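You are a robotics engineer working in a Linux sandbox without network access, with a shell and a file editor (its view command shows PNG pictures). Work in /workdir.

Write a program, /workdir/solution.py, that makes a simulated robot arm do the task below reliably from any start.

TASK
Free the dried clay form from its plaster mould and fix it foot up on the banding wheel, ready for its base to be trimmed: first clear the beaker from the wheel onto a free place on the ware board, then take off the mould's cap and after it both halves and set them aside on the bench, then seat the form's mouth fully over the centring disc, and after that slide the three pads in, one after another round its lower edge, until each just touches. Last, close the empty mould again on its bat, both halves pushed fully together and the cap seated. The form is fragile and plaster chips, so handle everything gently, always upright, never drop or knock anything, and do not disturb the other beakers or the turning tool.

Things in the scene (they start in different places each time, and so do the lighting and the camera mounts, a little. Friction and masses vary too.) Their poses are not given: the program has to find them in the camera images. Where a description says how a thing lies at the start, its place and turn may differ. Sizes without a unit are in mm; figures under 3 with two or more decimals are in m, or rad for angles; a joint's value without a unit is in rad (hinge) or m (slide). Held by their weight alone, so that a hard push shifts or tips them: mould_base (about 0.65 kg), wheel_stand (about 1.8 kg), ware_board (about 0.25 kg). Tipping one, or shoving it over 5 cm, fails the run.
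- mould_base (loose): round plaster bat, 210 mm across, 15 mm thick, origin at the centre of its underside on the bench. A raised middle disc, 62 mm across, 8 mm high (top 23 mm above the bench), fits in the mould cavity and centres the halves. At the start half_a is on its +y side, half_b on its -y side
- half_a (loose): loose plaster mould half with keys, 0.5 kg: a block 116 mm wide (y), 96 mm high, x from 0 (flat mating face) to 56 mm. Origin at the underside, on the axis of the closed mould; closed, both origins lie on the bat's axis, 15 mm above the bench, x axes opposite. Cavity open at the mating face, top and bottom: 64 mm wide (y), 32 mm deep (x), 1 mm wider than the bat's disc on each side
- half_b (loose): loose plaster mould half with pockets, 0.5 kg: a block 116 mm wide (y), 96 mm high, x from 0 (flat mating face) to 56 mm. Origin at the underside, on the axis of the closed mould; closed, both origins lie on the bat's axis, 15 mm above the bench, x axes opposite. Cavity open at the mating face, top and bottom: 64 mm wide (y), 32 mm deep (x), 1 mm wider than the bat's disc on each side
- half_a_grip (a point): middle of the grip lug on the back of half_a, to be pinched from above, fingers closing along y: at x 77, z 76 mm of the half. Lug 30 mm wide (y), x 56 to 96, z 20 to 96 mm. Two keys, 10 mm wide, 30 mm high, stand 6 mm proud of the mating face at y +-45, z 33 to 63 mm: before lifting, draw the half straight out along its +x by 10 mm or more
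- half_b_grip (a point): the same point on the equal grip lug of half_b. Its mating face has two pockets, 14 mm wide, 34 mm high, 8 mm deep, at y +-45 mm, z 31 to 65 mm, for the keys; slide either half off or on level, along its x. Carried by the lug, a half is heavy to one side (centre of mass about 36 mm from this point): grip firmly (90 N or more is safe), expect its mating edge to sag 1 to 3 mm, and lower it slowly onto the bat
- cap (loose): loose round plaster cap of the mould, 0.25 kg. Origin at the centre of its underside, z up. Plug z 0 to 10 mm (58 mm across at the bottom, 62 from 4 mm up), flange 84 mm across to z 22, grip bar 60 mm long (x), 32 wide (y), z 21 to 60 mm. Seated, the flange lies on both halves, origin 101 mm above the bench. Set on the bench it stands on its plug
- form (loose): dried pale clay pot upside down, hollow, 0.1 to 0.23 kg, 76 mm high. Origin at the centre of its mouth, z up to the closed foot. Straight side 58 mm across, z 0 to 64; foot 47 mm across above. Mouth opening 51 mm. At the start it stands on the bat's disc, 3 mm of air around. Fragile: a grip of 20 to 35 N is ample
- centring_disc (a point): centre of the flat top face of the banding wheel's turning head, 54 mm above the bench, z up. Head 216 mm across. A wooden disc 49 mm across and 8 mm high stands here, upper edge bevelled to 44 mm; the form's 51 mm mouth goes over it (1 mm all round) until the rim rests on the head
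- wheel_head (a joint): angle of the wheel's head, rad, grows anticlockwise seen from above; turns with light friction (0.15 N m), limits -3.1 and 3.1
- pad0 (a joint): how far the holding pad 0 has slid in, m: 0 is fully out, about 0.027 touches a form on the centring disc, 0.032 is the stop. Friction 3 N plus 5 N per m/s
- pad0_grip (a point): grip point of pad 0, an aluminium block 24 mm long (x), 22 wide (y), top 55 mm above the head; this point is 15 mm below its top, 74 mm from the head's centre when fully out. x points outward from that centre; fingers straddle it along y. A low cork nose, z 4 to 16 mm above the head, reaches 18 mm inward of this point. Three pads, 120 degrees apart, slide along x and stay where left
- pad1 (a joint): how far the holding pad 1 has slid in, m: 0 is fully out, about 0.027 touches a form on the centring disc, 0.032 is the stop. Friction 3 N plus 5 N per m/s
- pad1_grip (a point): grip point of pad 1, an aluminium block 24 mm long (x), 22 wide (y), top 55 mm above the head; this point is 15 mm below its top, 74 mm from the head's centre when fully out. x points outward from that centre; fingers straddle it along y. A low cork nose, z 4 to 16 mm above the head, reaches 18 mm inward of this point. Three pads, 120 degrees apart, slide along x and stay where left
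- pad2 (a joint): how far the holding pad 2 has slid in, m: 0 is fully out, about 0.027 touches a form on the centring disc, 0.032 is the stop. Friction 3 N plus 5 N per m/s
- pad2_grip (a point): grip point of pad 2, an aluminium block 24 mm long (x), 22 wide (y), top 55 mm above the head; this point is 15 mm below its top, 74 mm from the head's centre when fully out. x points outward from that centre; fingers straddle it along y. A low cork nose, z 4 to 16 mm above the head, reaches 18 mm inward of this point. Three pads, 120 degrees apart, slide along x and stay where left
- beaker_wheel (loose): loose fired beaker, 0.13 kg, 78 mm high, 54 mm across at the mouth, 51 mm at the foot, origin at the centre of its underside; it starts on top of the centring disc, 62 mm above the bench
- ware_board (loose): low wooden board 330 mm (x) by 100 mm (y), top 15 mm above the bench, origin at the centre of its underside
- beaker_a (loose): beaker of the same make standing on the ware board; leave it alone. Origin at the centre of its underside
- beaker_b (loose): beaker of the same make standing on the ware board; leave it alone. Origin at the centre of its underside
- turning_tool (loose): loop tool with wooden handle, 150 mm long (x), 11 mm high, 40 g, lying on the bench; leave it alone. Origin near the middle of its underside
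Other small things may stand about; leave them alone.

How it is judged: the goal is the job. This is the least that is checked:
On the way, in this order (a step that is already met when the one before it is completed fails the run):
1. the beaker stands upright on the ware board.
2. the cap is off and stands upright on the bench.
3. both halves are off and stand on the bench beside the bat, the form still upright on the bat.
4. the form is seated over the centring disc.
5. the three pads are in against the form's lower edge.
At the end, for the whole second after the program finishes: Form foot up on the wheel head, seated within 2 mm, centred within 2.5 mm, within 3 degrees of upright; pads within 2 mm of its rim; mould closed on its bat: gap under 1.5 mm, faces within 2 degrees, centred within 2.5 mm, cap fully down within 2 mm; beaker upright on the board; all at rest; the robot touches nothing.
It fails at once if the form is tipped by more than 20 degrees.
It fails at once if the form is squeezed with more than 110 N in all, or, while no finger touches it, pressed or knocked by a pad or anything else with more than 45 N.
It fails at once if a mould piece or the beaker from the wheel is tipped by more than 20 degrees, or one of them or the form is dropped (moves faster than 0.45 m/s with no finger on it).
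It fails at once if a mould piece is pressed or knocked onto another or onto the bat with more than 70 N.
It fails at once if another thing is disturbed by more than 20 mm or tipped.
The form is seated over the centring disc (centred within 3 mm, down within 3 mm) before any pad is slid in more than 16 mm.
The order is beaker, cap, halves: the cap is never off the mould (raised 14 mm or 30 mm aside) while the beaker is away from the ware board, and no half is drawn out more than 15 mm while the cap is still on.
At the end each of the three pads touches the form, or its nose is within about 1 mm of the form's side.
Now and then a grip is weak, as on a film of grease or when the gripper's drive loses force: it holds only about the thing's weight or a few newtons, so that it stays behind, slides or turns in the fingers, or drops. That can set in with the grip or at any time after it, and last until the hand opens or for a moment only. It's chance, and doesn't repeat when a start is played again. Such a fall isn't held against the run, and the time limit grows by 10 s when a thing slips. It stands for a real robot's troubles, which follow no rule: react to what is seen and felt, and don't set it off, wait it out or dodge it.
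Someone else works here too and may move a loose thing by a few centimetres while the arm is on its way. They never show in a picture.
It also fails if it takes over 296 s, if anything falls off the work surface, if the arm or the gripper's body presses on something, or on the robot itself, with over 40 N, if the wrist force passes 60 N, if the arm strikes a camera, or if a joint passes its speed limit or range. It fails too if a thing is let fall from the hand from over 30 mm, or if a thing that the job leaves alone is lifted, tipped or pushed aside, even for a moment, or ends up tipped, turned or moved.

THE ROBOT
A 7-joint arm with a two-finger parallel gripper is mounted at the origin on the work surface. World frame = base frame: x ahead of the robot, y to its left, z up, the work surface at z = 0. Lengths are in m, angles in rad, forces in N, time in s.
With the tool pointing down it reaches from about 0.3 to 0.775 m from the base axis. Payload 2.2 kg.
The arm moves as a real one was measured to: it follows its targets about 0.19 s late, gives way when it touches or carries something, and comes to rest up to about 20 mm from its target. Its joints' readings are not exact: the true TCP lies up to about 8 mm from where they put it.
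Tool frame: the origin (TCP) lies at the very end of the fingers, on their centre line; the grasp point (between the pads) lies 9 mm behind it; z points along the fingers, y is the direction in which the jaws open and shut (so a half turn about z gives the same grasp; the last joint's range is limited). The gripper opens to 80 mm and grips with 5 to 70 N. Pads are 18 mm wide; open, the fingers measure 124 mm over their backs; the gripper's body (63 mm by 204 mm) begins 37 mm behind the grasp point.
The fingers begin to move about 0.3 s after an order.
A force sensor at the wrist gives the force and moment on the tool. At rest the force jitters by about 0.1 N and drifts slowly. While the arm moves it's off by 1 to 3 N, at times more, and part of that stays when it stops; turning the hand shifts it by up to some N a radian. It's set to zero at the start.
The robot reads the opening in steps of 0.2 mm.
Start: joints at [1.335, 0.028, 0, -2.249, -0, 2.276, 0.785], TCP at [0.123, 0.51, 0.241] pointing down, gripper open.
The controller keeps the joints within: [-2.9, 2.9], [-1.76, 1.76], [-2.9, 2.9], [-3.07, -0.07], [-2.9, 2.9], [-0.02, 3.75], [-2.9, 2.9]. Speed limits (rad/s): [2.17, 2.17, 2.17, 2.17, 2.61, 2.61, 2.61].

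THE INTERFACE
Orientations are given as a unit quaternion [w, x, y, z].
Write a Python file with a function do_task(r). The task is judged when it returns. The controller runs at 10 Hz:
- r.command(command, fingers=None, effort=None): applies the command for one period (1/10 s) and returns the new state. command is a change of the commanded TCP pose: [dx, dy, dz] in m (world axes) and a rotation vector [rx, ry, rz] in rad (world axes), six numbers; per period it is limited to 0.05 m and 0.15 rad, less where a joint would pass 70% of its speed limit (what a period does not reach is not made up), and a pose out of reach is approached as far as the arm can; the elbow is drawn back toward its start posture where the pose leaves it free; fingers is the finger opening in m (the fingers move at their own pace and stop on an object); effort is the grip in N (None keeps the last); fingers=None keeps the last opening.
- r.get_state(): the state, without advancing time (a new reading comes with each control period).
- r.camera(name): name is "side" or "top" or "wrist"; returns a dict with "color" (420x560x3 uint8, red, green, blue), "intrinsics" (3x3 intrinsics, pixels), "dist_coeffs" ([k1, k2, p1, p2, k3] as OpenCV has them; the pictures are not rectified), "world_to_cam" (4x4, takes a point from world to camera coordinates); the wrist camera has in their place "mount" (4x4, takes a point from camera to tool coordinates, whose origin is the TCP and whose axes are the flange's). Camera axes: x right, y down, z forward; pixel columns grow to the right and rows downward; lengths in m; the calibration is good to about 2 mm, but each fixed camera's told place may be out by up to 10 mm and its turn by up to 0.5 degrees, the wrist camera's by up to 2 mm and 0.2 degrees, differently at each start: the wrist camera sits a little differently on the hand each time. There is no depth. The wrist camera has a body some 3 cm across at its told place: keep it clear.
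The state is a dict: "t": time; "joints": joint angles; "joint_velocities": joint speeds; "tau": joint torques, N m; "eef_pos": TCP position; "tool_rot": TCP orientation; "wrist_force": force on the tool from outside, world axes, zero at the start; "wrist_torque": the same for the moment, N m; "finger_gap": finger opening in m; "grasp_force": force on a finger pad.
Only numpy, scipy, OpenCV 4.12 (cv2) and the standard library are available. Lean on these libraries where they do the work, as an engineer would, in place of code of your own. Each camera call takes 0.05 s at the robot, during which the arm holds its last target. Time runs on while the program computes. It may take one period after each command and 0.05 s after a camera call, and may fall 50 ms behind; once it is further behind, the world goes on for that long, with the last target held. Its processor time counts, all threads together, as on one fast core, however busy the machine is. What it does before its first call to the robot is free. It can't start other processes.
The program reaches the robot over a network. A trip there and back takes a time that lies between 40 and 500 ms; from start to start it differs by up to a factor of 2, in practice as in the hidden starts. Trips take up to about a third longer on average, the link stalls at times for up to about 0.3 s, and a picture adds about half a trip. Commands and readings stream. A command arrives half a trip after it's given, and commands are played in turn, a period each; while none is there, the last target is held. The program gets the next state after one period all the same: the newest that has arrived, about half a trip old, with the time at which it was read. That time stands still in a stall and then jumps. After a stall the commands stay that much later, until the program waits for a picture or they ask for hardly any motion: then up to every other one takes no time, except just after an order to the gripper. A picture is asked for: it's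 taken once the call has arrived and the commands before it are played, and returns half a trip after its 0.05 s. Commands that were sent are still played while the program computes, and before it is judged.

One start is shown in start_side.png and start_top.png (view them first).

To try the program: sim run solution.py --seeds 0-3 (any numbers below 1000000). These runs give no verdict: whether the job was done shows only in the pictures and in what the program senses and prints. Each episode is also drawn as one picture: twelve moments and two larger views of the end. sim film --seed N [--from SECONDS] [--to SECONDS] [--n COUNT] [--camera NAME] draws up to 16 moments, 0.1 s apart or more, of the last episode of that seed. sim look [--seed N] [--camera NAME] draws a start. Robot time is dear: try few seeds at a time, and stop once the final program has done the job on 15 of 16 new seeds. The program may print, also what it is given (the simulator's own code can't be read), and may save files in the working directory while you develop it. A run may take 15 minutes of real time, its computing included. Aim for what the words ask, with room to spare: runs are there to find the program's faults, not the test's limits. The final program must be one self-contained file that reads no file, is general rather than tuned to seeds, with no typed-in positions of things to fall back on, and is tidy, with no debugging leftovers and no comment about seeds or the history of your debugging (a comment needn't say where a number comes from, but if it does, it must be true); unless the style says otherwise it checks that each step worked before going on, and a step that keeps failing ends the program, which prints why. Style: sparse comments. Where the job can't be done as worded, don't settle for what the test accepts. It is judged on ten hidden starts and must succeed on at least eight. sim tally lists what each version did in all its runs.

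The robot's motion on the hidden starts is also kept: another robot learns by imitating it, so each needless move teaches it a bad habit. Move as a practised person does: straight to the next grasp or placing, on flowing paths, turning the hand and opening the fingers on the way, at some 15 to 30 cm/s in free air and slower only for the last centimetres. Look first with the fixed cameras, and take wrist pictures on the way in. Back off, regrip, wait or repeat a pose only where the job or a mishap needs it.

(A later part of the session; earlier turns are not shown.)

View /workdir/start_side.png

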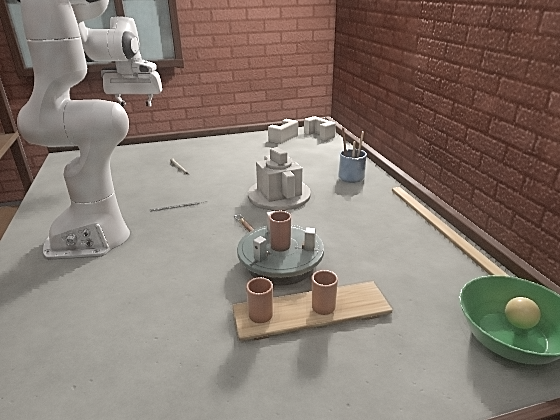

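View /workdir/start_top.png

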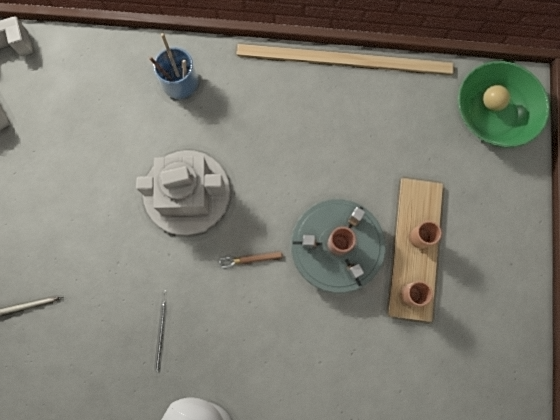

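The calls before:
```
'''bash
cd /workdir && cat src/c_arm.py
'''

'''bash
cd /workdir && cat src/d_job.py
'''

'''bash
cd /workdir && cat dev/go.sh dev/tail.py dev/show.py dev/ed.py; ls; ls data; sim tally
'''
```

```text


# ---------------------------------------------------------------- the arm

DT = 0.1
FLIP = np.diag([1.0, -1.0, -1.0, 1.0])  # tool frame <-> hand frame, whose z points up
START = np.array([1.335, 0.028, 0, -2.249, 0, 2.276, 0.785])
LINKS = [(0, 0.333, 0), (0, 0, -1), (0, 0.316, 1), (0.0825, 0, 1), (-0.0825, 0.384, -1), (0, 0, 1), (0.088, 0, 1)]
TOOL_LENGTH = 0.1122
HAND = pose(z=0.107 + TOOL_LENGTH, yaw=-np.pi / 4) @ FLIP
MASSES = np.array([4.97, 0.65, 3.23, 3.59, 1.23, 1.67, 1.8])
CENTRES = np.array([[4, 2, -48], [-3, -29, 3], [28, 39, -67], [-53, 104, 27], [-12, 41, -38], [60, -14, -11],
                    [0, 0, 105]]) * MM

# Impedance, joint friction and unbalanced load, fitted to the arm's measured motion.
JOINT_SPRING, JOINT_DAMPER = np.array([40, 30, 50, 25, 35, 25, 10.0]), np.array([4, 6, 5, 5, 3, 2, 1.0])
FLANGE_SPRING, FLANGE_DAMPER = np.repeat([400.0, 15.0], 3), np.repeat([37.0, 2.0], 3)
FRICTION = np.array([0.72, 1.24, 0.73, 0.93, 0.68, 0.82, 0.44])
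BIAS = np.array([-0.15, 0.0, -0.07, -0.5, 0.05, -0.15, 0.0])
OWN_WEIGHT = 3.2
ELBOW_RETURN = 0.08


def kinematics(q):
    """Hand pose, its Jacobian and the mass matrix."""
    T, frames = np.eye(4), []
    for (a, d, quarter), angle in zip(LINKS, q):
        c, s = 1 - abs(quarter), quarter
        T = T @ np.array([[1, 0, 0, a], [0, c, -s, 0], [0, s, c, 0], [0, 0, 0, 1]]) @ pose(z=d, yaw=angle)
        frames.append(T)
    frames, hand = np.array(frames), T @ HAND
    axes, origins = frames[:, :3, 2], frames[:, :3, 3]
    centres = origins + np.einsum("kij,kj->ki", frames[:, :3, :3], CENTRES)
    sweep = np.cross(axes, centres[:, None] - origins) * np.tri(7)[..., None]
    mass = np.einsum("k,kia,kja->ij", MASSES, sweep, sweep) + 0.1 * np.eye(7)
    return hand, np.hstack([np.cross(axes, hand[:3, 3] - origins), axes]).T, mass


def swing(T):
    return pose(yaw=np.arctan2(T[1, 3], T[0, 3]))[:3, :3]


def as_pose(point):
    """Pose of a path point: x, y, z, tilt about x and y, yaw."""
    return moved(pose(*point[:3], point[5]), [0, 0, 0, point[3], point[4], 0])


def as_point(T, near_yaw):
    yaw = near_yaw + wrap(yaw_of(T) - near_yaw)
    return np.r_[T[:3, 3], twist_to(T, pose(yaw=yaw))[3:5], yaw]


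METRIC = np.array([1, 1, 1, 0.24, 0.24, 0.24])  # weighs turns against distances
FREE, HELD = np.zeros((0, 6)), np.eye(6)  # directions in which contact, not the trim, places the hand


def timed_path(start, legs, acceleration=0.6):
    """Path points, one a period, through legs of (end point, speed, rounding of the corner there)."""
    corners = [start]
    legs = [leg for leg in legs if np.linalg.norm((leg[0] - corners[-1]) * METRIC) > 1e-4
            and not corners.append(leg[0])]
    if not legs:
        return start[None]
    lengths = np.linalg.norm(np.diff(corners, axis=0) * METRIC, axis=1)
    points, limits = [start[None]], [[0.0]]
    for k, (end, speed, rounding) in enumerate(legs):
        last = k == len(legs) - 1
        cut = 0.0 if last else min(max(rounding, MM), 0.49 * lengths[k], 0.49 * lengths[k + 1])
        entry = end + (corners[k] - end) * cut / lengths[k]
        points.append(np.linspace(points[-1][-1], entry, int(lengths[k] / MM) + 3)[1:])
        limits.append(np.full(len(points[-1]), speed))
        if not last:
            leave = end + (corners[k + 2] - end) * cut / lengths[k + 1]
            u = np.linspace(0, 1, int(cut / MM) + 4)[1:, None]
            bend = np.linalg.norm((entry + leave - 2 * end) * METRIC) / cut
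            points.append((1 - u) ** 2 * entry + 2 * u * (1 - u) * end + u ** 2 * leave)
            limits.append(np.minimum(np.interp(u[:, 0], (0, 1), (speed, legs[k + 1][1])),
                                     np.sqrt(1.3 * acceleration * cut / (bend + 1e-6))))
    points, squared = np.vstack(points), np.concatenate(limits) ** 2
    steps = np.linalg.norm(np.diff(points, axis=0) * METRIC, axis=1)
    way = np.r_[0, np.cumsum(steps)]
    squared[-1], gain = 0.0, 2 * acceleration * way
    squared = np.minimum(np.minimum.accumulate(squared - gain) + gain,
                         np.minimum.accumulate((squared + gain)[::-1])[::-1] - gain)
    speeds = np.sqrt(np.maximum(squared, 0))
    times = np.r_[0, np.cumsum(2 * steps / (speeds[1:] + speeds[:-1]))]
    count = int(np.ceil(times[-1] / DT))
    progress = np.interp(np.arange(-1, count + 3) * times[-1] / count, times, way)
    progress = convolve1d(progress, np.array([1, 2, 3, 2, 1]) / 9, mode="nearest")
    return np.column_stack([np.interp(progress, way, column) for column in points.T])


class Arm:
    """Leads the hand along paths, cancelling lag, load and joint friction with a model of the arm."""

    def __init__(self, robot):
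        self.robot, self.state = robot, robot.get_state()
        self.q, self.q_target = np.array(self.state["joints"]), START.copy()
        self.target = kinematics(START)[0]
        self.misread = np.zeros(3)  # turn from the read to the true hand, in axes that swing with the arm
        self.point = as_point(self.pose, START[0])
        self.drag, self.trim, self.wrench = np.zeros(7), np.zeros(6), np.zeros(6)
        self.weight, self.lever, self.pushing = 0.0, np.zeros(3), np.zeros(3)
        self.blocked = FREE
        self.history = deque([(self.point, self.trim)] * 8, maxlen=8)
        self.forces = deque([self.force] * 12, maxlen=12)
        self.fingers, self.effort = None, None

    @property
    def pose(self):
        T = pose(*self.state["eef_pos"])
        T[:3, :3] = Rotation.from_quat(self.state["tool_rot"], scalar_first=True).as_matrix()
        return self.corrected(T @ FLIP)

    @property
    def force(self):
        return np.array(self.state["wrist_force"])

    @property
    def gap(self):
        return self.state["finger_gap"]

    def corrected(self, T, sign=1):
        return moved(T, np.r_[0, 0, 0, sign * swing(T) @ self.misread])

    def recalibrate(self, turn):
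        """Accept that the hand is turned by this much (world axes) from where it was thought to be."""
        self.misread = self.misread + turn @ swing(self.pose)
        self.point = self.point + np.r_[0, 0, 0, turn]
        self.history.extend([(self.point, self.trim)] * 8)

    def photograph(self):
        """A wrist picture and the hand's pose when it was taken, a little before the next reading."""
        shot, self.state = self.robot.camera("wrist"), self.robot.get_state()
        velocity = kinematics(self.state["joints"])[1] @ self.state["joint_velocities"]
        return shot, moved(self.pose, -0.08 * velocity)

    def usual_force(self):
        return np.median(list(self.forces)[:-3], axis=0)

    def step(self, point, ahead):
        aim = self.corrected(as_pose(point + self.trim), -1)
        hand, J, mass = kinematics(self.q)
        inverse, null = np.linalg.pinv(J), np.linalg.svd(J)[2][6]
        flange = J.copy()
        flange[:3] += np.cross(J[3:].T, hand[:3, 2] * TOOL_LENGTH).T
        yielding = np.linalg.inv(np.diag(JOINT_SPRING) + flange.T * FLANGE_SPRING @ flange)
        damper = np.diag(JOINT_DAMPER) + flange.T * FLANGE_DAMPER @ flange
        carried = self.weight * UP
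        self.wrench += 0.5 * (np.r_[carried + self.pushing, np.cross(hand[:3, :3] @ self.lever, carried)] - self.wrench)
        now = inverse @ twist_to(aim, hand) / DT
        change = inverse @ (ahead - 2 * point + self.point) / DT
        load = BIAS + J[2] * OWN_WEIGHT + J.T @ self.wrench + mass @ change / DT

        def respond(elbow_speed):
            speed = now + change / 2 + elbow_speed * null
            drag = np.clip(self.drag + speed * DT / 4e-4, -1, 1)
            return yielding @ (load + damper @ speed + FRICTION * drag), drag

        # The elbow cannot be commanded: it goes as fast as the robot's own pull on it allows.
        self.q_target -= ELBOW_RETURN * self.q_target[2] * null[2] * null
        sent, J_sent, _ = kinematics(self.q_target)
        solve = np.linalg.pinv(J_sent)
        pull = null @ (self.q_target + solve @ J @ now * DT - self.q)
        elbow_speed = brentq(lambda s: null @ respond(s)[0] + s * DT - pull, -20, 20, xtol=1e-5)
        lead, self.drag = respond(elbow_speed)
        self.q = self.q + (now + elbow_speed * null) * DT
        self.q += inverse @ twist_to(aim, kinematics(self.q)[0])
        command = twist_to(kinematics(self.q + lead)[0], self.target)
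        command /= max(1.0, np.linalg.norm(command[:3]) / 0.049, np.linalg.norm(command[3:]) / 0.149)
        self.target, self.point = moved(self.target, command), point
        self.q_target += solve @ twist_to(self.target, sent)
        self.q_target += solve @ twist_to(self.target, kinematics(self.q_target)[0])
        self.history.append((point, self.trim))
        before, self.state = self.state["t"], self.robot.command(command, fingers=self.fingers, effort=self.effort)
        if self.state["t"] > before + DT / 3:
            self.forces.append(self.force)
            self.retrim()

    def retrim(self):
        """Learn from how far the hand is off the recent path; lag along the path does not count."""
        points = np.array([point for point, _ in self.history])[1:-2]
        offsets, legs = as_point(self.pose, self.point[5]) - points[:-1], np.diff(points, axis=0)
        shares = (offsets * legs) @ METRIC ** 2 / (legs ** 2 @ METRIC ** 2 + 1e-9)
        errors = offsets - np.clip(shares, 0, 1)[:, None] * legs
        error = errors[np.argmin(errors ** 2 @ METRIC ** 2)]
        speed = np.linalg.norm(legs[-1] * METRIC) / DT
        change = (self.history[-4][1] - self.trim - error) * 0.35 / (1 + (speed / 0.07) ** 4)
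        change -= self.blocked.T @ (self.blocked @ change)
        self.trim = np.clip(self.trim + change, -0.008 / METRIC, 0.008 / METRIC)

    def follow(self, legs, stop, near_end=None):
        """Run through the legs; True if `stop` ended the move. `near_end` is called just before the end."""
        path = timed_path(self.point, legs)
        for k, point in enumerate(path):
            if near_end and k == max(len(path) - 5, 0):
                near_end()
            self.step(point, path[min(k + 1, len(path) - 1)])
            try:
                if stop():
                    return True
            except Mishap:
                braking = np.column_stack([np.interp(k + np.array([0.7, 1.1, 1.25, 1.25]), range(len(path)), column)
                                           for column in path.T])
                for point, ahead in zip(braking, braking[1:]):
                    self.step(point, ahead)
                raise
        return False

    def hold(self, periods=1):
        for _ in range(periods):
            self.step(self.point, self.point)

    def rest_here(self, weight=0.0):
        """Stop pressing on whatever the hand has met and take its present pose as the path's."""
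        self.point = as_point(self.pose, self.point[5])
        for _ in range(2):
            hand, J, _ = kinematics(self.q)
            self.q = self.q + np.linalg.pinv(J) @ twist_to(self.corrected(as_pose(self.point + self.trim), -1), hand)
        self.drag, self.weight, self.pushing = np.zeros(7), weight, np.zeros(3)
        self.history.extend([(self.point, self.trim)] * 8)
```

```text


# ---------------------------------------------------------------- the job

FAST, CARRY, NEAR, TOUCH = 0.28, 0.22, 0.09, 0.016  # m/s
SIDE_ROOM, HEAD_ROOM = 0.017, 0.022
WRIST_RANGE = (-1.9, 3.55)  # hand yaw relative to the direction from the base
TIP = 0.0088  # from the TCP to the side of the fingertips
PAD_CENTRE = np.array([0, 0, 0.009])
TRIES = 4


def levelled(T):
    return pose(*T[:3, 3], yaw_of(T))


def raised(point, height):
    return point + [0, 0, height, 0, 0, 0]


def relative(T, base):
    return np.linalg.inv(base) @ T


def block_gaps(points, blocks, obstacles):
    """Level distance and headroom between obstacle points and each block of the hand at each path point."""
    points, obstacles = np.float32(points), np.float32(obstacles)
    dx, dy = obstacles[:, 0] - points[:, :1], obstacles[:, 1] - points[:, 1:2]
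    c, s = np.cos(points[:, 5:]), np.sin(points[:, 5:])
    x, y = c * dx + s * dy, c * dy - s * dx
    for cx, cy, hx, hy, radius, bottom in np.float32(blocks):
        out_x, out_y = np.maximum(abs(x - cx) - hx, 0), np.maximum(abs(y - cy) - hy, 0)
        yield np.sqrt(out_x ** 2 + out_y ** 2) - radius, points[:, 2:3] + bottom - obstacles[:, 2]


def slip_moves():
    """Ways in which a thing can slide and turn between the pads, in the hand's frame."""
    moves = []
    for pitch in np.radians(np.arange(-24, 24.1, 3)):
        turn = moved(pose(*PAD_CENTRE), [0, 0, 0, 0, pitch, 0]) @ pose(*-PAD_CENTRE)
        moves += [pose(x * MM, 0, z * MM) @ turn for x in np.arange(-12, 13, 2) for z in np.arange(-24, 5, 2)]
    return np.array(moves)


SLIPS = slip_moves()


class Job:
    def __init__(self, robot):
        self.scene = Scene()
        self.robot, self.arm = robot, Arm(robot)
        self.held, self.in_hand, self.taken_from = None, np.eye(4), np.eye(4)
        self.empty_force = None  # set while the load's weight is being watched
        self.lost = set()
        self.leaving = []  # legs that free the hand before its next journey
        self.mount_fix, self.seen_from = np.eye(4), np.eye(4)
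        self.visited, self.sightings = [], 0
        self.bench, self.mould_yaw = 0.0, 0.0

    # ------------------------------------------------------------ looking

    def survey(self):
        """Find the things from above, and the wrist camera's true place from the fingertips it sees."""
        top, wrist = self.robot.camera("top"), self.robot.camera("wrist")
        self.scene.survey(View(top, np.linalg.inv(top["world_to_cam"]), []))
        self.mould_yaw = yaw_of(self.scene.halves[0].pose)
        view, tips = View(wrist, np.array(wrist["mount"]), []), make_fingertip_marks(self.arm.gap)
        starts = [pose(0, y * MM, z * MM) for y, z in product((-1.5, 0, 1.5), (-2, 0, 2))]
        if view.fit_from(tips, starts, spread(2, 2, 0, 0)) > 0.6:
            self.mount_fix = np.linalg.inv(tips.pose)

    def see(self):
        shot, self.seen_from = self.arm.photograph()
        fingers = make_fingers(self.arm.gap)
        fingers.pose = self.seen_from @ FLIP
        if self.held:
            self.held.pose = self.seen_from @ self.in_hand
        near = [t for t in self.scene.things if apart(t.pose, fingers.pose) < 0.3 and t not in self.lost]
        return View(shot, fingers.pose @ self.mount_fix @ shot["mount"], [fingers, *near])

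    def locate(self, view, things, riders=(), span=0.055, turn=0.3, z=4.0, tilt=0.4):
        """Find things that stand together; the riders are moved with them."""
        first, turning = things[0], any(t.turn for t in things)
        before = {thing: thing.pose for thing in (*things, *riders)}
        for thing in things:
            thing.pose = levelled(before[first]) @ relative(before[thing], before[first])
        view.blockers = [t for t in view.blockers if t not in riders]
        found = view.find(things, span, turn * turning, spread(20, z, tilt, 6 * turning)) > 0.35
        view.blockers += riders
        now = first.pose if found else before[first]
        for thing, T in before.items():
            thing.pose = now @ relative(T, before[first])
        if not found:
            raise Mishap(f"the {first.name} is not seen where it should be")

    def locate_base(self, view, things, riders, span):
        """Find the wheel or the bat, and learn from it how the hand's reading is turned."""
        base, scene = things[0], self.scene
        before = base.pose
        self.locate(view, things, riders, span, 6 * span)
        self.sightings += 1
        turn = np.cross(base.pose[:3, 2], UP) / min(self.sightings + 0.5, 5)
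        shift, yaw = base.pose[:3, 3] - before[:3, 3], wrap(yaw_of(before) - yaw_of(base.pose))
        if base not in self.visited:
            self.visited.append(base)
            if np.linalg.norm(shift) < 0.022 and abs(yaw) < 6 * DEG:
                turn[2] = yaw / len(self.visited)
                scene.clutter += shift
                for thing in scene.things:
                    if all(apart(thing.pose, seen.pose) > 0.1 for seen in self.visited):
                        thing.pose = moved(thing.pose, shift)
        self.arm.recalibrate(turn)
        fix = moved(self.seen_from, np.r_[0, 0, 0, turn]) @ np.linalg.inv(self.seen_from)
        view.camera, self.seen_from = fix @ view.camera, fix @ self.seen_from
        for thing in {view.blockers[0], *things, *riders, self.held} - {None}:
            thing.pose = fix @ thing.pose

    def standing_on(self, base, radius):
        return [t for t in self.scene.things
                if t not in (base, self.held, *self.lost) and apart(t.pose, base.pose) < radius]

    def slide_of(self, k):
        return relative(self.scene.wheel.pose, self.scene.pads[k].pose)[0, 3]

    def locate_wheel(self, view, span=0.055):
        wheel = self.scene.wheel
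        self.locate_base(view, [wheel], self.standing_on(wheel, 0.04), span)
        for k, pad in enumerate(self.scene.pads):
            before = pad.pose
            slides = np.clip(self.slide_of(k) + np.array([-4, 0, 4]) * MM, 0, 0.032)
            starts = [wheel.pose @ pose(yaw=k * THIRD) @ pose(-slide) for slide in slides]
            if view.fit_from(pad, starts, np.array([3 * MM, 0, 0, 0, 0, 0]), (4, 2)) < 0.3:
                pad.pose = before

    def locate_mould(self, view, span=0.055):
        scene = self.scene
        stack = self.standing_on(scene.bat, 0.012)
        shown = [t for t in stack if t in scene.halves or len(stack) == 1]
        self.locate_base(view, [scene.bat, *shown], [t for t in stack if t not in shown], span)
        self.bench = scene.bat.pose[2, 3]

    def locate_thing(self, view, thing):
        scene, z = self.scene, 1.5
        if apart(thing.pose, scene.wheel.pose) < 0.04:
            self.locate_wheel(view)
        elif apart(thing.pose, scene.bat.pose) < 0.012:
            self.locate_mould(view)
        else:
            z = 3.0
        try:
            self.locate(view, [thing], turn=0.5, z=z, tilt=8 if tilt_of(thing.pose) > 3 * DEG else 0.4)
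        except Mishap:
            self.lost.add(thing)
            raise
        if thing is scene.cap:
            starts = [thing.pose @ pose(yaw=yaw) for yaw in np.radians([-24, -16, -8, 0, 8, 16, 24])]
            view.fit_from(thing, starts, spread(2, 1, 0.2))

    def search(self, thing):
        """Look from higher up for a thing that has got away, on any surface it may stand on."""
        scene = self.scene
        goal = self.hand_point(pose(*thing.pose[:2, 3], self.bench + 0.22, self.arm.point[5]) @ pose(0.02))
        goal[:2] *= np.clip(np.linalg.norm(goal[:2]), REACH[0], REACH[1] - 0.04) / np.linalg.norm(goal[:2])
        self.travel(goal, thing.grip.opening)
        view, last, trials = self.see(), thing.pose, []
        twins = scene.ware if thing is scene.beaker else [t for t in scene.halves if thing in scene.halves]

        def distinct():
            centre = pose(thing.grip.centre)
            return all(t is thing or apart(t.pose @ centre, thing.pose @ centre) > 0.04 for t in twins)

        for height in (0.0, 0.018, 0.057) + (0.103,) * (thing is scene.cap):
            thing.pose = pose(*last[:2, 3], self.bench + height, yaw_of(last))
            score = view.find([thing], 0.12, min(thing.turn / 2, 0.8), spread(20, 6, 4, 8 * bool(thing.turn)), 4, distinct)
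            trials.append((score, thing.pose))
        score, thing.pose = max(trials, key=lambda trial: trial[0])
        if score < 0.42 or tilt_of(thing.pose) > 20 * DEG:
            thing.pose = last
            raise Mishap(f"the {thing.name} is nowhere to be seen standing upright")
        self.lost.remove(thing)

    def measure_in_hand(self, view):
        """Update how the held thing sits in the fingers; returns how far it has slid and turned."""
        thing, before, hand = self.held, self.in_hand, self.seen_from
        errors = np.array([1.5 * MM, 0.3 * MM, 1.5 * MM, 0.1 * DEG, 1.5 * DEG, 0.1 * DEG])
        pivot = apply(np.linalg.inv(before), PAD_CENTRE)
        starts = view.likeliest(thing, hand @ SLIPS @ np.linalg.inv(hand), 3)
        thing.pose = hand @ before
        kept = view.fit([thing], errors, pivot=pivot) + 0.15, thing.pose
        score, thing.pose = max(kept, (view.fit_from(thing, starts, errors, pivot=pivot), thing.pose),
                                key=lambda trial: trial[0])
        if score < 0.45:
            return np.inf, np.inf
        self.in_hand = relative(thing.pose, hand)
        return np.linalg.norm(apply(self.in_hand, pivot) - PAD_CENTRE), tilt_of(relative(self.in_hand, before))

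    def look_with_load(self):
        view = self.see()
        self.measure_in_hand(view)
        if -self.in_hand[2, 3] > self.held.grip.z + 0.014 or tilt_of(self.in_hand) > 8 * DEG:
            raise Slip(f"the {self.held.name} has slipped in the fingers")
        return view

    # ------------------------------------------------------------ planning

    def blocks(self, opening):
        """The hand and its load as rounded blocks: centre x and y, half sizes, radius, underside."""
        blocks = [[0, 0, TIP, opening / 2 + 0.015, 0, 0], [0, 0, 0.011, opening / 2 + 0.027, 0, 0.018],
                  [0, 0, 0.032, 0.102, 0, 0.046], [0.084, -0.009, 0, 0, 0.02, 0.075]]
        for solid in self.held.solids if self.held else ():
            x, y, z = apply(self.in_hand, solid.block[[0, 1, 5]])
            blocks.append([x, y, *solid.block[2:5], z])
        return np.array(blocks)

    def obstacles(self, points, ignored):
        """The highest point in each centimetre square near the path points."""
        found = np.vstack([self.scene.clutter] + [apply(t.pose, t.hull) for t in self.scene.things
                                                  if t not in (self.held, ignored)])
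        low, high = points[:, :2].min(0) - 0.17, points[:, :2].max(0) + 0.17
        found = found[((found[:, :2] > low) & (found[:, :2] < high)).all(1)]
        found = found[np.argsort(-found[:, 2])]
        cells = np.floor(found[:, :2] / 0.01) @ (1, 1000)
        return np.vstack([found[np.unique(cells, return_index=True)[1]], np.zeros(3)])

    def safe_height(self, points, opening):
        blocks = self.blocks(opening)
        height = np.full(len(points), self.bench - blocks[:, 5].min())
        for distance, headroom in block_gaps(points, blocks, self.obstacles(points, None)):
            height = np.maximum(height, points[:, 2] - np.where(distance < SIDE_ROOM, headroom, 1).min(1))
        return height + HEAD_ROOM

    def room(self, points, ignored=None):
        gaps = block_gaps(points, self.blocks(self.held.grip.opening), self.obstacles(points, ignored))
        return np.min([np.maximum(distance, 2.2 * headroom).min(1) for distance, headroom in gaps], axis=0)

    def clear_of_things(self, point):
        return raised(point, max(self.safe_height(point[None], self.arm.gap)[0] - point[2], 0))

    def route(self, start, goal, opening=0.0):
        """Legs of a taut path over whatever stands between two points."""
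        count = int(np.linalg.norm(((goal - start) * METRIC)[[0, 1, 5]]) / 0.008) + 2
        points, speed = np.linspace(start, goal, count), CARRY if self.held else FAST
        heights = np.maximum(self.safe_height(points, max(opening, self.arm.gap)), points[:, 2])
        points[:, 2], legs, k = heights, [], 0
        while k < count - 1:
            legs.append((points[k], speed, 0.04))
            slopes = (heights[k + 1:] - heights[k]) / np.arange(1, count - k)
            k += np.nonzero(slopes > slopes.max() - 1e-5)[0][-1] + 1
        return legs + [(points[-1], speed, 0.04), (goal, speed, 0.02)]

    def hand_point(self, T, period=2 * np.pi, near=None):
        """Path point for a hand pose; of the yaws a period apart, the nearest that the wrist allows."""
        near = self.arm.point[5] if near is None else near
        point = as_point(T, near)
        yaws = point[5] + np.arange(-3, 4) * period
        turned = yaws - np.arctan2(point[1], point[0])
        point[5] = yaws[np.argmin(abs(yaws - near) + 10 * ((turned < WRIST_RANGE[0]) | (turned > WRIST_RANGE[1])))]
        return point

    def placing_point(self, T):
        return self.hand_point(T @ np.linalg.inv(self.in_hand))

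    def bench_spot(self, wish):
        """Path point that stands the held thing on free bench, as near as may be to the wished pose."""
        wish = pose(*wish[:2, 3], self.bench, yaw_of(wish))
        offsets = np.array(list(product(np.arange(-0.3, 0.301, 0.012), repeat=2)))
        offsets = offsets[np.argsort(np.linalg.norm(offsets, axis=1))]
        points = self.placing_point(wish) + np.pad(offsets, ((0, 0), (0, 4)))
        radius = np.linalg.norm(points[:, :2], axis=1)
        free = (radius > REACH[0]) & (radius < REACH[1] - 0.045)
        for base in (self.scene.bat, self.scene.wheel, self.scene.board):
            from_base = (wish @ pose(self.held.grip.centre) - base.pose)[:2, 3]
            free &= np.linalg.norm(from_base + offsets, axis=1) > 0.15
        for batch in np.array_split(points[free], 20):
            fits = self.room(batch) > 0.025
            if fits.any():
                return batch[fits.argmax()]
        raise Failure(f"there is no free place on the bench for the {self.held.name}")

    def board_spot(self, yaws):
        """Path point that stands the beaker on the roomiest place of the ware board."""
        board = self.scene.board
        spots = apply(board.pose, np.outer(np.arange(-0.125, 0.126, 0.005), (1, 0, 0)) + 0.015 * UP)
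        spots = spots[np.linalg.norm(spots[:, :2], axis=1) < REACH[1]]
        points = np.array([self.placing_point(pose(*spot, yaw)) for spot in spots for yaw in yaws])
        spacing = np.min([np.linalg.norm(points[:, :2] - t.pose[:2, 3], axis=1) for t in self.scene.ware], axis=0)
        room = np.minimum(self.room(points, board), 0.035)
        best = np.argmax(room + 0.3 * np.minimum(spacing, 0.1) - 0.005 * abs(points[:, 5] - self.arm.point[5])
                         - 0.02 * np.linalg.norm((points - self.arm.point)[:, :2], axis=1))
< truncated lines 290-371 >
... None
        arm.weight, arm.lever = grip.weight, apply(self.in_hand, np.array([grip.centre, 0, 0]))

    def touch_down(self, goal, legs=(), slow=0.009, press=2.0, watch=True):
        """Lower the load until it stands; returns how far above the goal that is."""
        arm, hanging, periods = self.arm, [], 0

        def landed():
            nonlocal periods
            periods += 1
            low = periods > 5 and np.linalg.norm((arm.point - goal)[:2]) < 0.006 and arm.point[2] < goal[2] + slow + 0.002
            if watch:
                self.watch_grip(not low)
            if not low:
                hanging.append(arm.force[2])
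                return np.linalg.norm(arm.force - arm.usual_force()) > 10
            if arm.point[2] < goal[2] + 0.002:
                arm.blocked = HELD[[2]]
            return arm.force[2] - np.median(hanging[-5:]) > press

        arm.blocked = FREE
        touched = arm.follow([*legs, (raised(goal, slow), NEAR, 0.004), (raised(goal, -0.025), TOUCH, 0)], landed)
        arm.rest_here()
        arm.blocked = HELD
        return arm.point[2] - goal[2] if touched else -np.inf

    def land(self, seat, legs=(), slow=0.009, press=2.0, tolerance=0.006):
        """Stand the load at seat(), allowing for its having slid or turned in the fingers meanwhile."""
        arm, thing = self.arm, self.held
        for _ in range(2):
            goal = seat()
            if abs(self.touch_down(goal, legs, slow, press)) < tolerance:
                return
            self.look_with_load()
            if np.linalg.norm((seat() - goal) * METRIC) < 0.003:
                break
            if np.linalg.norm((seat() - arm.point) * METRIC) < tolerance:
                return
            print(f"the {thing.name} has shifted in the fingers; correcting")
            arm.weight, legs = thing.grip.weight, [(raised(arm.point, 0.006), NEAR, 0.003)]
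        raise Blocked(f"the {thing.name} does not come to stand where it should")

    def let_go(self):
        arm, thing = self.arm, self.held
        thing.pose = levelled(arm.pose @ self.in_hand)
        arm.fingers, arm.weight, self.held = min(thing.grip.width + 0.02, 0.08), 0.0, None
        arm.hold(4)

    def release(self):
        """Let go, and look at the thing as it stands."""
        arm, thing = self.arm, self.held
        self.let_go()
        view = self.see()
        starts = [thing.pose @ pose(x * MM) for x in (-2, 0, 2)]
        score = view.fit_from(thing, starts, spread(2, 1.5, 0.7, bool(thing.turn)))
        while arm.gap < thing.grip.width + 0.001:
            arm.hold()
        arm.blocked = FREE
        if score < 0.25:
            raise Mishap(f"the {thing.name} does not stand where it was put")
        return view

    def set_down(self, goal, first=()):
        T = as_pose(goal) @ self.in_hand
        start = first[-1][0] if first else self.arm.point
        try:
            self.land(lambda: self.placing_point(T), [*first, *self.route(start, raised(goal, 0.02))], tolerance=0.008)
        except Blocked:
            underneath = apply(self.held.pose, np.array([self.held.grip.centre, 0, 0]))
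            self.scene.clutter = np.vstack([self.scene.clutter, underneath])
            raise
        self.release()

    # ------------------------------------------------------------ mishaps

    def attempt(self, step, *args):
        for _ in range(TRIES):
            try:
                return step(*args)
            except Mishap as why:
                print(f"{why}; trying again")
                last = why
                self.recover(isinstance(why, Slip))
        raise Failure(last)

    def recover(self, slipped):
        """Leave the hand empty and open, or with a load that still sits well."""
        arm, thing = self.arm, self.held
        arm.blocked, arm.pushing, self.empty_force = FREE, np.zeros(3), None
        if not thing:
            if arm.fingers == 0.0 and arm.effort:
                self.open_wider()
            return
        slide, turn = self.measure_in_hand(self.see())
        gripped = arm.gap > thing.grip.width - 0.004
        if gripped and not slipped and slide < 0.003 and turn < 3 * DEG:
            arm.weight = thing.grip.weight
            return
        near_start = apart(thing.pose, self.taken_from) < 0.05
        if gripped:
            self.put_back(near_start)
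        else:
            self.let_go()
            if near_start:
                thing.pose = self.taken_from
            else:
                self.lost.add(thing)
        self.open_wider()

    def open_wider(self):
        arm = self.arm
        arm.fingers, arm.blocked = max(min(arm.gap + 0.024, 0.08), 0.056), FREE
        for _ in range(15):
            if arm.gap > arm.fingers - 0.012:
                break
            arm.hold()

    def put_back(self, near_start):
        """Stand a slipping load on the nearest safe place and let it settle in a light grip."""
        arm, thing = self.arm, self.held
        slipped = self.in_hand
        pivot = apply(np.linalg.inv(slipped), PAD_CENTRE)
        self.in_hand = pose(*PAD_CENTRE, yaw_of(slipped)) @ pose(*-pivot)
        if near_start:
            drawn = relative(arm.pose @ self.in_hand, self.taken_from)[0, 3] if thing.grip.centre else 0.0
            goal = self.placing_point(levelled(self.taken_from) @ pose(np.clip(drawn, 0, 0.03)))
            legs = [(raised(goal, max(arm.point[2] - goal[2], 0.009)), NEAR, 0.01)]
        else:
            goal = self.bench_spot(arm.pose @ self.in_hand)
            legs = self.route(arm.point, raised(goal, 0.02))
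        if self.touch_down(goal, legs, 0.03, watch=False) > 0.003:
            arm.effort = 10
            self.touch_down(goal, (), min(arm.point[2] - goal[2], 0.03), 6.0, watch=False)
        self.let_go()
        thing.pose = as_pose(goal) @ self.in_hand

    # ------------------------------------------------------------ the steps

    def clear_beaker(self):
        scene = self.scene
        self.pick(scene.beaker)
        self.travel(raised(self.board_spot(self.arm.point[5] - np.radians([0, 20, 40, 60, 80, 100])), 0.085))
        view = self.look_with_load()
        self.locate(view.wood_only(), [scene.board], scene.ware, turn=0.15, z=1.5, tilt=0.1)
        for other in scene.ware:
            before = other.pose
            if view.find([other], 0.012, 0, spread(5, 2, 0, 0)) < 0.5:
                other.pose = before
        self.set_down(self.board_spot([yaw_of(scene.beaker.pose)]))

    def remove_cap(self):
        scene = self.scene
        self.pick(scene.cap)
        mould = pose(*scene.bat.pose[:3, 3], self.mould_yaw)
        wish = mould @ pose(0.1, 0.15 * np.sign(np.linalg.inv(mould)[1, 3]))
        self.set_down(self.bench_spot(pose(*wish[:3, 3], yaw_of(self.arm.pose @ self.in_hand))))

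    def on_bat(self, half):
        x, y, z = relative(half.pose, self.scene.bat.pose)[:3, 3]
        return half not in self.lost and np.hypot(x, y) < 0.04 and 0.009 < z < 0.021

    def drawing_out(self, half):
        """Legs that free a half from the keys and the form before it is lifted away."""
        if not self.on_bat(half):
            return []
        out = apart(half.pose, self.scene.bat.pose)
        drawn, away = (self.placing_point(levelled(half.pose) @ pose(max(x - out, MM))) for x in (0.022, 0.044))
        return [(drawn, 0.045, 0.008), (self.clear_of_things(away), 0.12, 0.02)]

    def remove_half(self, half):
        if half is not self.held and half not in self.lost and apart(half.pose, self.scene.bat.pose) > 0.11:
            return
        self.pick(half, self.mould_yaw)
        wish = pose(*self.scene.bat.pose[:3, 3], yaw_of(half.pose)) @ pose(0.1)
        self.set_down(self.bench_spot(wish), self.drawing_out(half))

    def seat_form(self):
        scene, wheel = self.scene, self.scene.wheel
        self.pick(scene.form)
        near = np.arctan2(wheel.pose[1, 3], wheel.pose[0, 3]) + 0.75
        yaw = near + wrap(yaw_of(wheel.pose) - near, np.pi / 3)  # the fingers come down between the pads

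        def seat():
            return self.placing_point(pose(*apply(wheel.pose, 0.054 * UP), yaw))

        self.travel(raised(seat(), 0.08))
        self.locate_wheel(self.look_with_load())
        self.move([(raised(seat(), 0.06), 0.15, 0.015), (raised(seat(), 0.018), 0.15, 0)])
        self.locate_wheel(self.look_with_load(), 0.01)
        self.land(seat, slow=0.012, press=3.0, tolerance=0.0035)
        view, placed = self.release(), scene.form.pose
        self.locate_wheel(view, 0.004)
        x, y, z = relative(placed, wheel.pose)[:3, 3]
        if np.hypot(x, y) > 0.0028 or z > 0.054 + 0.0035 or tilt_of(placed) > 3 * DEG:
            raise Mishap("the form is not seated over the centring disc")
        scene.form.pose = wheel.pose @ pose(z=0.054)

    def way_to_pad(self, above):
        """From behind the last pad round the form, or else over whatever is in the way."""
        arm, centre = self.arm, self.scene.wheel.pose[:2, 3]
        if not self.leaving:
            return self.route(arm.point, above)
        back, self.leaving = self.leaving[0], []
        up = arm.point + [*0.012 * unit(arm.point[:2] - centre), 0.028, 0, 0, 0]
        middle = (up + above) / 2
        middle[:2] = centre + 0.095 * unit(middle[:2] - centre)
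        return [back, (up, FAST, 0.015), (middle, FAST, 0.04), (above, FAST, 0.015)]

    def slide_pad(self, k):
        """Push a pad in with the closed fingertips until the form is felt behind it."""
        scene, arm = self.scene, self.arm
        if scene.pads[k] in self.lost:
            self.travel(self.hand_point(pose(*apply(scene.wheel.pose, 0.19 * UP), arm.point[5])))
            self.locate_wheel(self.see())
        self.lost.add(scene.pads[k])
        frame = levelled(scene.wheel.pose) @ pose(yaw=k * THIRD)
        inward, travel = -frame[:3, 0], 0.027 - self.slide_of(k)

        def at(short):
            return self.hand_point(frame @ pose(0.059 + TIP + short, 0, 0.096), np.pi)

        home, behind, free, sliding = at(0), at(travel + 0.012), [], []

        def short(point):
            return (home[:3] - point[:3]) @ inward

        def met():
            if np.linalg.norm((arm.point - start)[:3]) > 0.05:
                arm.fingers = 0.0
            against, left = -arm.force @ inward, short(arm.pose[:3, 3])
            if np.linalg.norm((arm.point - home)[:3] + short(arm.point) * inward) > 0.012 or not free:
                free.append(against)
                return np.linalg.norm(arm.force - arm.usual_force()) > 8
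            if short(arm.point) < travel + 0.002:
                arm.blocked, arm.pushing = np.array([np.r_[inward, 0, 0, 0], HELD[2]]), 3.0 * inward
            if left > travel + 0.002:
                free.append(against)
            elif 0.003 < left < travel - 0.002:
                sliding.append(against)
            friction = np.median(sliding) if len(sliding) > 2 else np.median(free[-3:]) + 3
            if len(sliding) > 3 and friction - np.median(free[-3:]) < 1:
                return True
            return against - friction > (2.2 if left < 0.003 else 6)

        start, arm.effort = arm.point, 20
        legs = [*self.way_to_pad(raised(behind, 0.028)), (behind, 0.12, 0.008), (at(min(travel, 0.004)), 0.04, 0.002),
                (at(-0.014), 0.012, 0)]
        touched = arm.follow(legs, met)
        arm.rest_here()
        arm.blocked, arm.effort = FREE, None
        self.leaving = [(raised(arm.point, 0.004) - np.r_[0.007 * inward, 0, 0, 0], NEAR, 0.004)]
        if not touched or np.linalg.norm((arm.point - home)[:3]) > 0.0045:
            raise Mishap(f"pad {k} is not felt against the form")
        self.lost.remove(scene.pads[k])
        scene.pads[k].pose = frame @ pose(-0.027)

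    def replace_half(self, half):
        scene, arm = self.scene, self.arm
        other = scene.halves[half is scene.halves[0]]
        second = self.on_bat(other)
        self.pick(half, self.mould_yaw)

        def at(x):
            yaw = yaw_of(other.pose) + np.pi if second else self.mould_yaw + np.pi * (half is scene.halves[1])
            return self.placing_point(pose(*apply(scene.bat.pose, 0.015 * UP), yaw) @ pose(x))

        def level(x):
            return np.r_[at(x)[:2], arm.point[2], at(x)[3:]]

        if self.on_bat(half):
            self.move([(level(0.016), 0.03, 0)])
        else:
            self.travel(self.clear_of_things(raised(at(0.04), 0.02)))
            self.locate_mould(self.look_with_load())
            self.land(lambda: at(0.016), [(raised(at(0.018), 0.014), NEAR, 0.005)], tolerance=0.005)
        self.empty_force = None
        self.locate_mould(self.look_with_load(), 0.004)
        home, usual = at(0), arm.force
        inward = unit((home - at(0.01))[:3])
        arm.blocked, arm.weight = np.array([np.r_[inward, 0, 0, 0], HELD[2]]), 0.6 * half.grip.weight

        def short():
            return (home[:3] - arm.pose[:3, 3]) @ inward

        def met():
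            self.watch_grip()
            return short() < -0.5 * MM or (usual - arm.force) @ inward > 6

        arm.follow([(level(0.005), 0.025, 0.002), (level(-0.015), 0.01, 0)], met)
        arm.hold(2)
        arm.rest_here()
        arm.blocked = HELD
        if short() > 0.0025:
            raise Mishap(f"the {half.name} does not go home")
        view = self.release()
        view.fit([scene.bat], spread(2, 1, 0.2, 0), (4, 2, 2))
        if apart(half.pose, scene.bat.pose) > 0.003:
            raise Mishap(f"the {half.name} is not centred on the bat")

    def replace_cap(self):
        scene = self.scene
        self.pick(scene.cap)
        yaw = yaw_of(scene.cap.pose)

        def seat():
            return self.placing_point(pose(*np.mean([apply(h.pose, 0.086 * UP) for h in scene.halves], axis=0), yaw))

        self.travel(raised(seat(), 0.035))
        view = self.look_with_load()
        self.locate_mould(view)
        for half in scene.halves:
            view.fit([half], spread(2, 0.5, 0.1, 1), (4, 2, 2))
        self.land(seat, slow=0.013, press=3.0, tolerance=0.0035)
        self.release()
        if tilt_of(scene.cap.pose) > 3 * DEG:
            raise Mishap("the cap does not lie flat")

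    def run(self):
        scene = self.scene
        self.survey()
        self.attempt(self.clear_beaker)
        self.attempt(self.remove_cap)
        for half in scene.halves:
            self.attempt(self.remove_half, half)
        self.attempt(self.seat_form)
        for yaw in self.arm.point[5] + np.radians([0, 60, 120]):
            self.attempt(self.slide_pad, np.argmin([abs(wrap(yaw_of(pad.pose) - yaw, np.pi)) for pad in scene.pads]))
        for half in scene.halves[::-1]:
            self.attempt(self.replace_half, half)
        self.attempt(self.replace_cap)
        self.move([(raised(self.arm.point, 0.07), FAST, 0)])


def do_task(r):
    try:
        Job(r).run()
    except (Failure, Mishap) as why:
        print("Stopped:", why)
```

```text
#!/bin/bash
cd /workdir
cat src/a_vision.py src/b_scene.py src/c_arm.py src/d_job.py > solution.py
cat solution.py $EXTRA dev/tail.py > dev/logged.py
sim run dev/logged.py --seeds $1 > /tmp/o.txt 2>&1
python3 - <<'F'
import re,os
t=open('/tmp/o.txt').read(); print(t)
for blk in re.split(r'(?m)^(?=seed \d+:)',t):
    m=re.match(r'seed (\d+):.*?ID (\w+)',blk,re.S)
    if m: os.replace(f'data/run_{m[2]}.pkl',f'data/run{m[1]}.pkl')
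F


import pickle, hashlib, time, traceback, sys as _sys
_L = dict(ticks=[], views=[], events=[])
_J = []
def _pp(T):
    p = as_point(T, 0)
    return "[%.1f %.1f %.1f | %.2f %.2f %.1f]" % (*p[:3] * 1e3, *p[3:] / DEG)
def _ev(s): _L['events'].append((_J[0].arm.state['t'] if _J else 0, s))
_step = Arm.step
def _s(self, p, a):
    _step(self, p, a)
    _L['ticks'].append((p, self.trim, self.state, self.weight, self.fingers, self.drag, _J[0].held.name if _J[0].held else '', self.pose))
Arm.step = _s
_vi = View.__init__
def _v(self, shot, camera, blockers):
    _vi(self, shot, camera, blockers)
    j = _J[0]
    if shot['color'][..., 0].tobytes() == shot['color'][..., 2].tobytes(): self.rec = _L['views'][-1]; return
    self.rec = dict(shot=shot, camera=camera, t=j.arm.state['t'], state=j.arm.state, before=[t.pose for t in j.scene.things], names=[t.name for t in j.scene.things], held=j.held.name if j.held else None, fits=[], depth=0)
    _L['views'].append(self.rec); _ev('VIEW %d v=%s' % (len(_L['views']) - 1, np.round(kinematics(j.arm.state['joints'])[1] @ j.arm.state['joint_velocities'] * 1e3)))
View.__init__ = _v
def _wrapfit(name):
    f = getattr(View, name)
    def g(self, arg, *a, **k):
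        things = arg if isinstance(arg, list) else [arg]
        self.rec['depth'] += 1; b = things[0].pose
        s = f(self, arg, *a, **k)
        self.rec['depth'] -= 1
        if not self.rec['depth'] and things[0].name != 'fingertips':
            self.rec['fits'].append(([t.name for t in things], [t.pose for t in things], s))
            if not things[0].name.startswith('pad'):
                d = twist_to(things[0].pose, b)
                _ev('  %s %s %.2f %s d=[%.1f %.1f %.1f | %.2f %.2f %.1f]' % (name, '+'.join(t.name[:6] for t in things), s, _pp(things[0].pose), *d[:3] * 1e3, *d[3:] / DEG))
        return s
    setattr(View, name, g)
_rc = Arm.recalibrate
def _r(self, t): _rc(self, t); _ev('  misread %s' % np.round(self.misread / DEG, 2))
Arm.recalibrate = _r
_wrapfit('fit'); _wrapfit('fit_from'); _wrapfit('find')
def _wrapjob(name):
    f = getattr(Job, name)
    def g(self, *a, **k):
        r = f(self, *a, **k)
        _ev('%s -> %s' % (name, _pp(self.in_hand) + ' gap %.1f' % (self.arm.gap * 1e3) if name in ('pick', 'measure_in_hand') else r if not isinstance(r, float) else '%.1f mm' % (r * 1e3)))
        return r
    setattr(Job, name, g)
for _n in ('pick', 'measure_in_hand', 'touch_down'): _wrapjob(_n)
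_ji = Job.__init__
def _j(self, r): _ji(self, r); _J.append(self)
Job.__init__ = _j
_print = print
def print(*a): _print('%.1f' % _J[0].arm.state['t'], *a); _ev('PRINT ' + ' '.join(map(str, a)))
def _audit(j, sc):
    yaw = yaw_of(sc.halves[0].pose)
    j.travel(j.hand_point(pose(*apply(sc.bat.pose, .19 * UP), yaw) @ pose(-.06))); j.arm.hold(3)
    v = j.see(); j.locate_mould(v, .01)
    for t in (sc.bat, *sc.halves): v.fit([t], spread(2, .5, .1, bool(t.turn)), (3, 2, 2))
    v.fit([sc.cap], spread(2, 3, 1, 2))
    a, b = (h.pose for h in sc.halves); ab = relative(b, a)
    _print('AUDIT gap %.1f lat %.1f ang %.1f off a %.1f b %.1f cap dz %.1f' % (-ab[0, 3] * 1e3, ab[1, 3] * 1e3, wrap(yaw_of(ab) - np.pi) / DEG, apart(a, sc.bat.pose) * 1e3, apart(b, sc.bat.pose) * 1e3, relative(sc.cap.pose, a)[2, 3] * 1e3 - 86))
    j.travel(j.hand_point(pose(*apply(sc.wheel.pose, .18 * UP), yaw) @ pose(-.05))); j.arm.hold(3)
    v = j.see(); j.locate_wheel(v, .01); v.fit([sc.form], spread(2, 3, 1, 0))
    f = relative(sc.form.pose, sc.wheel.pose)
    _print('AUDIT form off %.1f dz %.1f tilt %.1f pad gaps' % (np.hypot(*f[:2, 3]) * 1e3, f[2, 3] * 1e3 - 54, tilt_of(f) / DEG), [round(float(27 - relative(sc.form.pose, p.pose)[0, 3] * 1e3), 1) for p in sc.pads])
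_do = do_task
def do_task(r):
    try:
        _do(r)
        j = _J[0]; sc = j.scene; _print('job time %.1f' % j.arm.state['t'])
        if not j.held and apart(sc.cap.pose, sc.bat.pose) < .01: _audit(j, sc)
    except Exception: _print(traceback.format_exc())
    finally:
        h = hashlib.md5(np.asarray(_L['views'][0]['shot']['world_to_cam']).tobytes()).hexdigest()[:6]
        _print('ID', h)
        pickle.dump(_L, open('/workdir/data/run_%s.pkl' % h, 'wb'))
import sys,pickle; sys.path[:0]=['/workdir/dev','/workdir']
from solution import *
from draw import *
from plot import plot
np.set_printoptions(precision=2,suppress=True,linewidth=170)
def load(s): return pickle.load(open(f'/workdir/data/run{s}.pkl','rb'))
def hand(s):
    T=pose(*s['eef_pos']);T[:3,:3]=Rotation.from_quat(s['tool_rot'],scalar_first=True).as_matrix();return T@FLIP
def rebuild(rec,after=True):
    S=Scene();by={}
    for t in S.things: by.setdefault(t.name,[]).append(t)
    cnt={}
    for n,T in zip(rec['names'],rec['before']): by[n][cnt.get(n,0)].pose=T;cnt[n]=cnt.get(n,0)+1
    f=make_fingers(rec['state']['finger_gap']);f.pose=rec['camera']@np.linalg.inv(rec['shot']['mount']) if 'mount' in rec['shot'] else pose(9)
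    shown=set()
    for names,Ts,s in rec['fits']:
        for n,T in zip(names,Ts):
            if n in by:
                t=min(by[n],key=lambda t:apart(t.pose,T)); shown.add(t)
                if after: t.pose=T
    return S,View(rec['shot'],rec['camera'],[f,*S.things]),list(shown)
if __name__=='__main__':
    L=load(sys.argv[1]);mode=sys.argv[2];a=sys.argv[3:]
    if mode=='ev':
        for t,s in L['events']:
            if not a or float(a[0])<=t<=float(a[1]): print('%.1f'%t,s)
    if mode=='v':
        ids=[int(x) for x in a] or list(range(2,len(L['views'])));z=3 if len(ids)==1 else 1.6 if len(ids)<=4 else 1
        ims=[]
        for i in ids:
            S,v,sh=rebuild(L['views'][i]);im=draw(v,sh or S.things,z);cv2.putText(im,str(i),(5,20),0,.7,(0,255,255),2);ims.append(im)
        sheet(ims,1 if len(ids)==1 else 2 if len(ids)<=4 else 3,'/tmp/m.png')
    if mode=='p':
        K=[k for k in L['ticks'] if not a or float(a[0])<=k[2]['t']<=float(a[1])]
        t=np.array([k[2]['t'] for k in K]);p=np.array([k[0] for k in K]);m=np.array([as_point(k[7],k[0][5]) for k in K]);g=lambda n:np.array([k[2][n] for k in K])
        pd=np.array([np.interp(np.arange(len(p))-2.5,np.arange(len(p)),c) for c in p.T]).T
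        sp=np.linalg.norm(np.diff(m[:,:3],axis=0,prepend=m[:1,:3]),axis=1)/np.maximum(np.diff(t,prepend=0),.05)
        plot(t,[('z,speed',np.c_[m[:,2],sp]),('err',np.clip((m-pd)[:,:3]*1e3,-5,5)),('rot',np.clip((m-pd)[:,3:]/DEG,-1,1)),('trim',np.array([k[1] for k in K])*METRIC*1e3),('F',g('wrist_force')),('T',g('wrist_torque')),('gap,gf',np.c_[g('finger_gap')*1e3,g('grasp_force')])],'/tmp/p.png',W=1900)
V='/workdir/src/a_vision.py';B='/workdir/src/b_scene.py';C='/workdir/src/c_arm.py';D='/workdir/src/d_job.py'
def sub(f,a,b):
    s=open(f).read(); assert s.count(a)>=1,(f,a); open(f,'w').write(s.replace(a,b))
def between(f,a,b,new):
    s=open(f).read(); i=s.index(a); j=s.index(b,i); open(f,'w').write(s[:i]+new+s[j:])
data
dev
pics
solution.py
src
start_side.png
start_top.png
run0.pkl
run1.pkl
run2.pkl
run3.pkl
run4.pkl
start0.pkl
start1.pkl
start10.pkl
start11.pkl
start12.pkl
start13.pkl
start14.pkl
start15.pkl
start16.pkl
start17.pkl
start18.pkl
start19.pkl
start2.pkl
start20.pkl
start21.pkl
start22.pkl
start23.pkl
start3.pkl
start4.pkl
start5.pkl
start6.pkl
start7.pkl
start8.pkl
start9.pkl
sysid.pkl
version 1, dev/grab.py: 2 runs, on seeds 0-1; peak wrist force 0 N, highest fall 0 mm, largest shift of a thing to be left alone 0 mm
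version 2, dev/grab.py: 24 runs, on seeds 0-23; peak wrist force 0 N, highest fall 0 mm, largest shift of a thing to be left alone 0 mm
version 3, dev/sysid.py: 1 runs, on seeds 0; peak wrist force 1 N, highest fall 0 mm, largest shift of a thing to be left alone 0 mm
version 4, dev/logged.py: 1 runs, on seeds 0; peak wrist force 2 N, highest fall 0 mm, largest shift of a thing to be left alone 0 mm
version 5, dev/logged.py: 1 runs, on seeds 0; peak wrist force 6 N, highest fall 0 mm, largest shift of a thing to be left alone 0 mm
version 6, dev/logged.py: 1 runs, on seeds 0; peak wrist force 9 N, highest fall 0 mm, largest shift of a thing to be left alone 0 mm
version 7, dev/logged.py: 1 runs, on seeds 0; peak wrist force 7 N, highest fall 1 mm, largest shift of a thing to be left alone 0 mm
version 8, dev/logged.py: 4 runs, on seeds 1-4; peak wrist force 14 N, highest fall 0 mm, largest shift of a thing to be left alone 0 mm
The program as it stands hasn't run.
```

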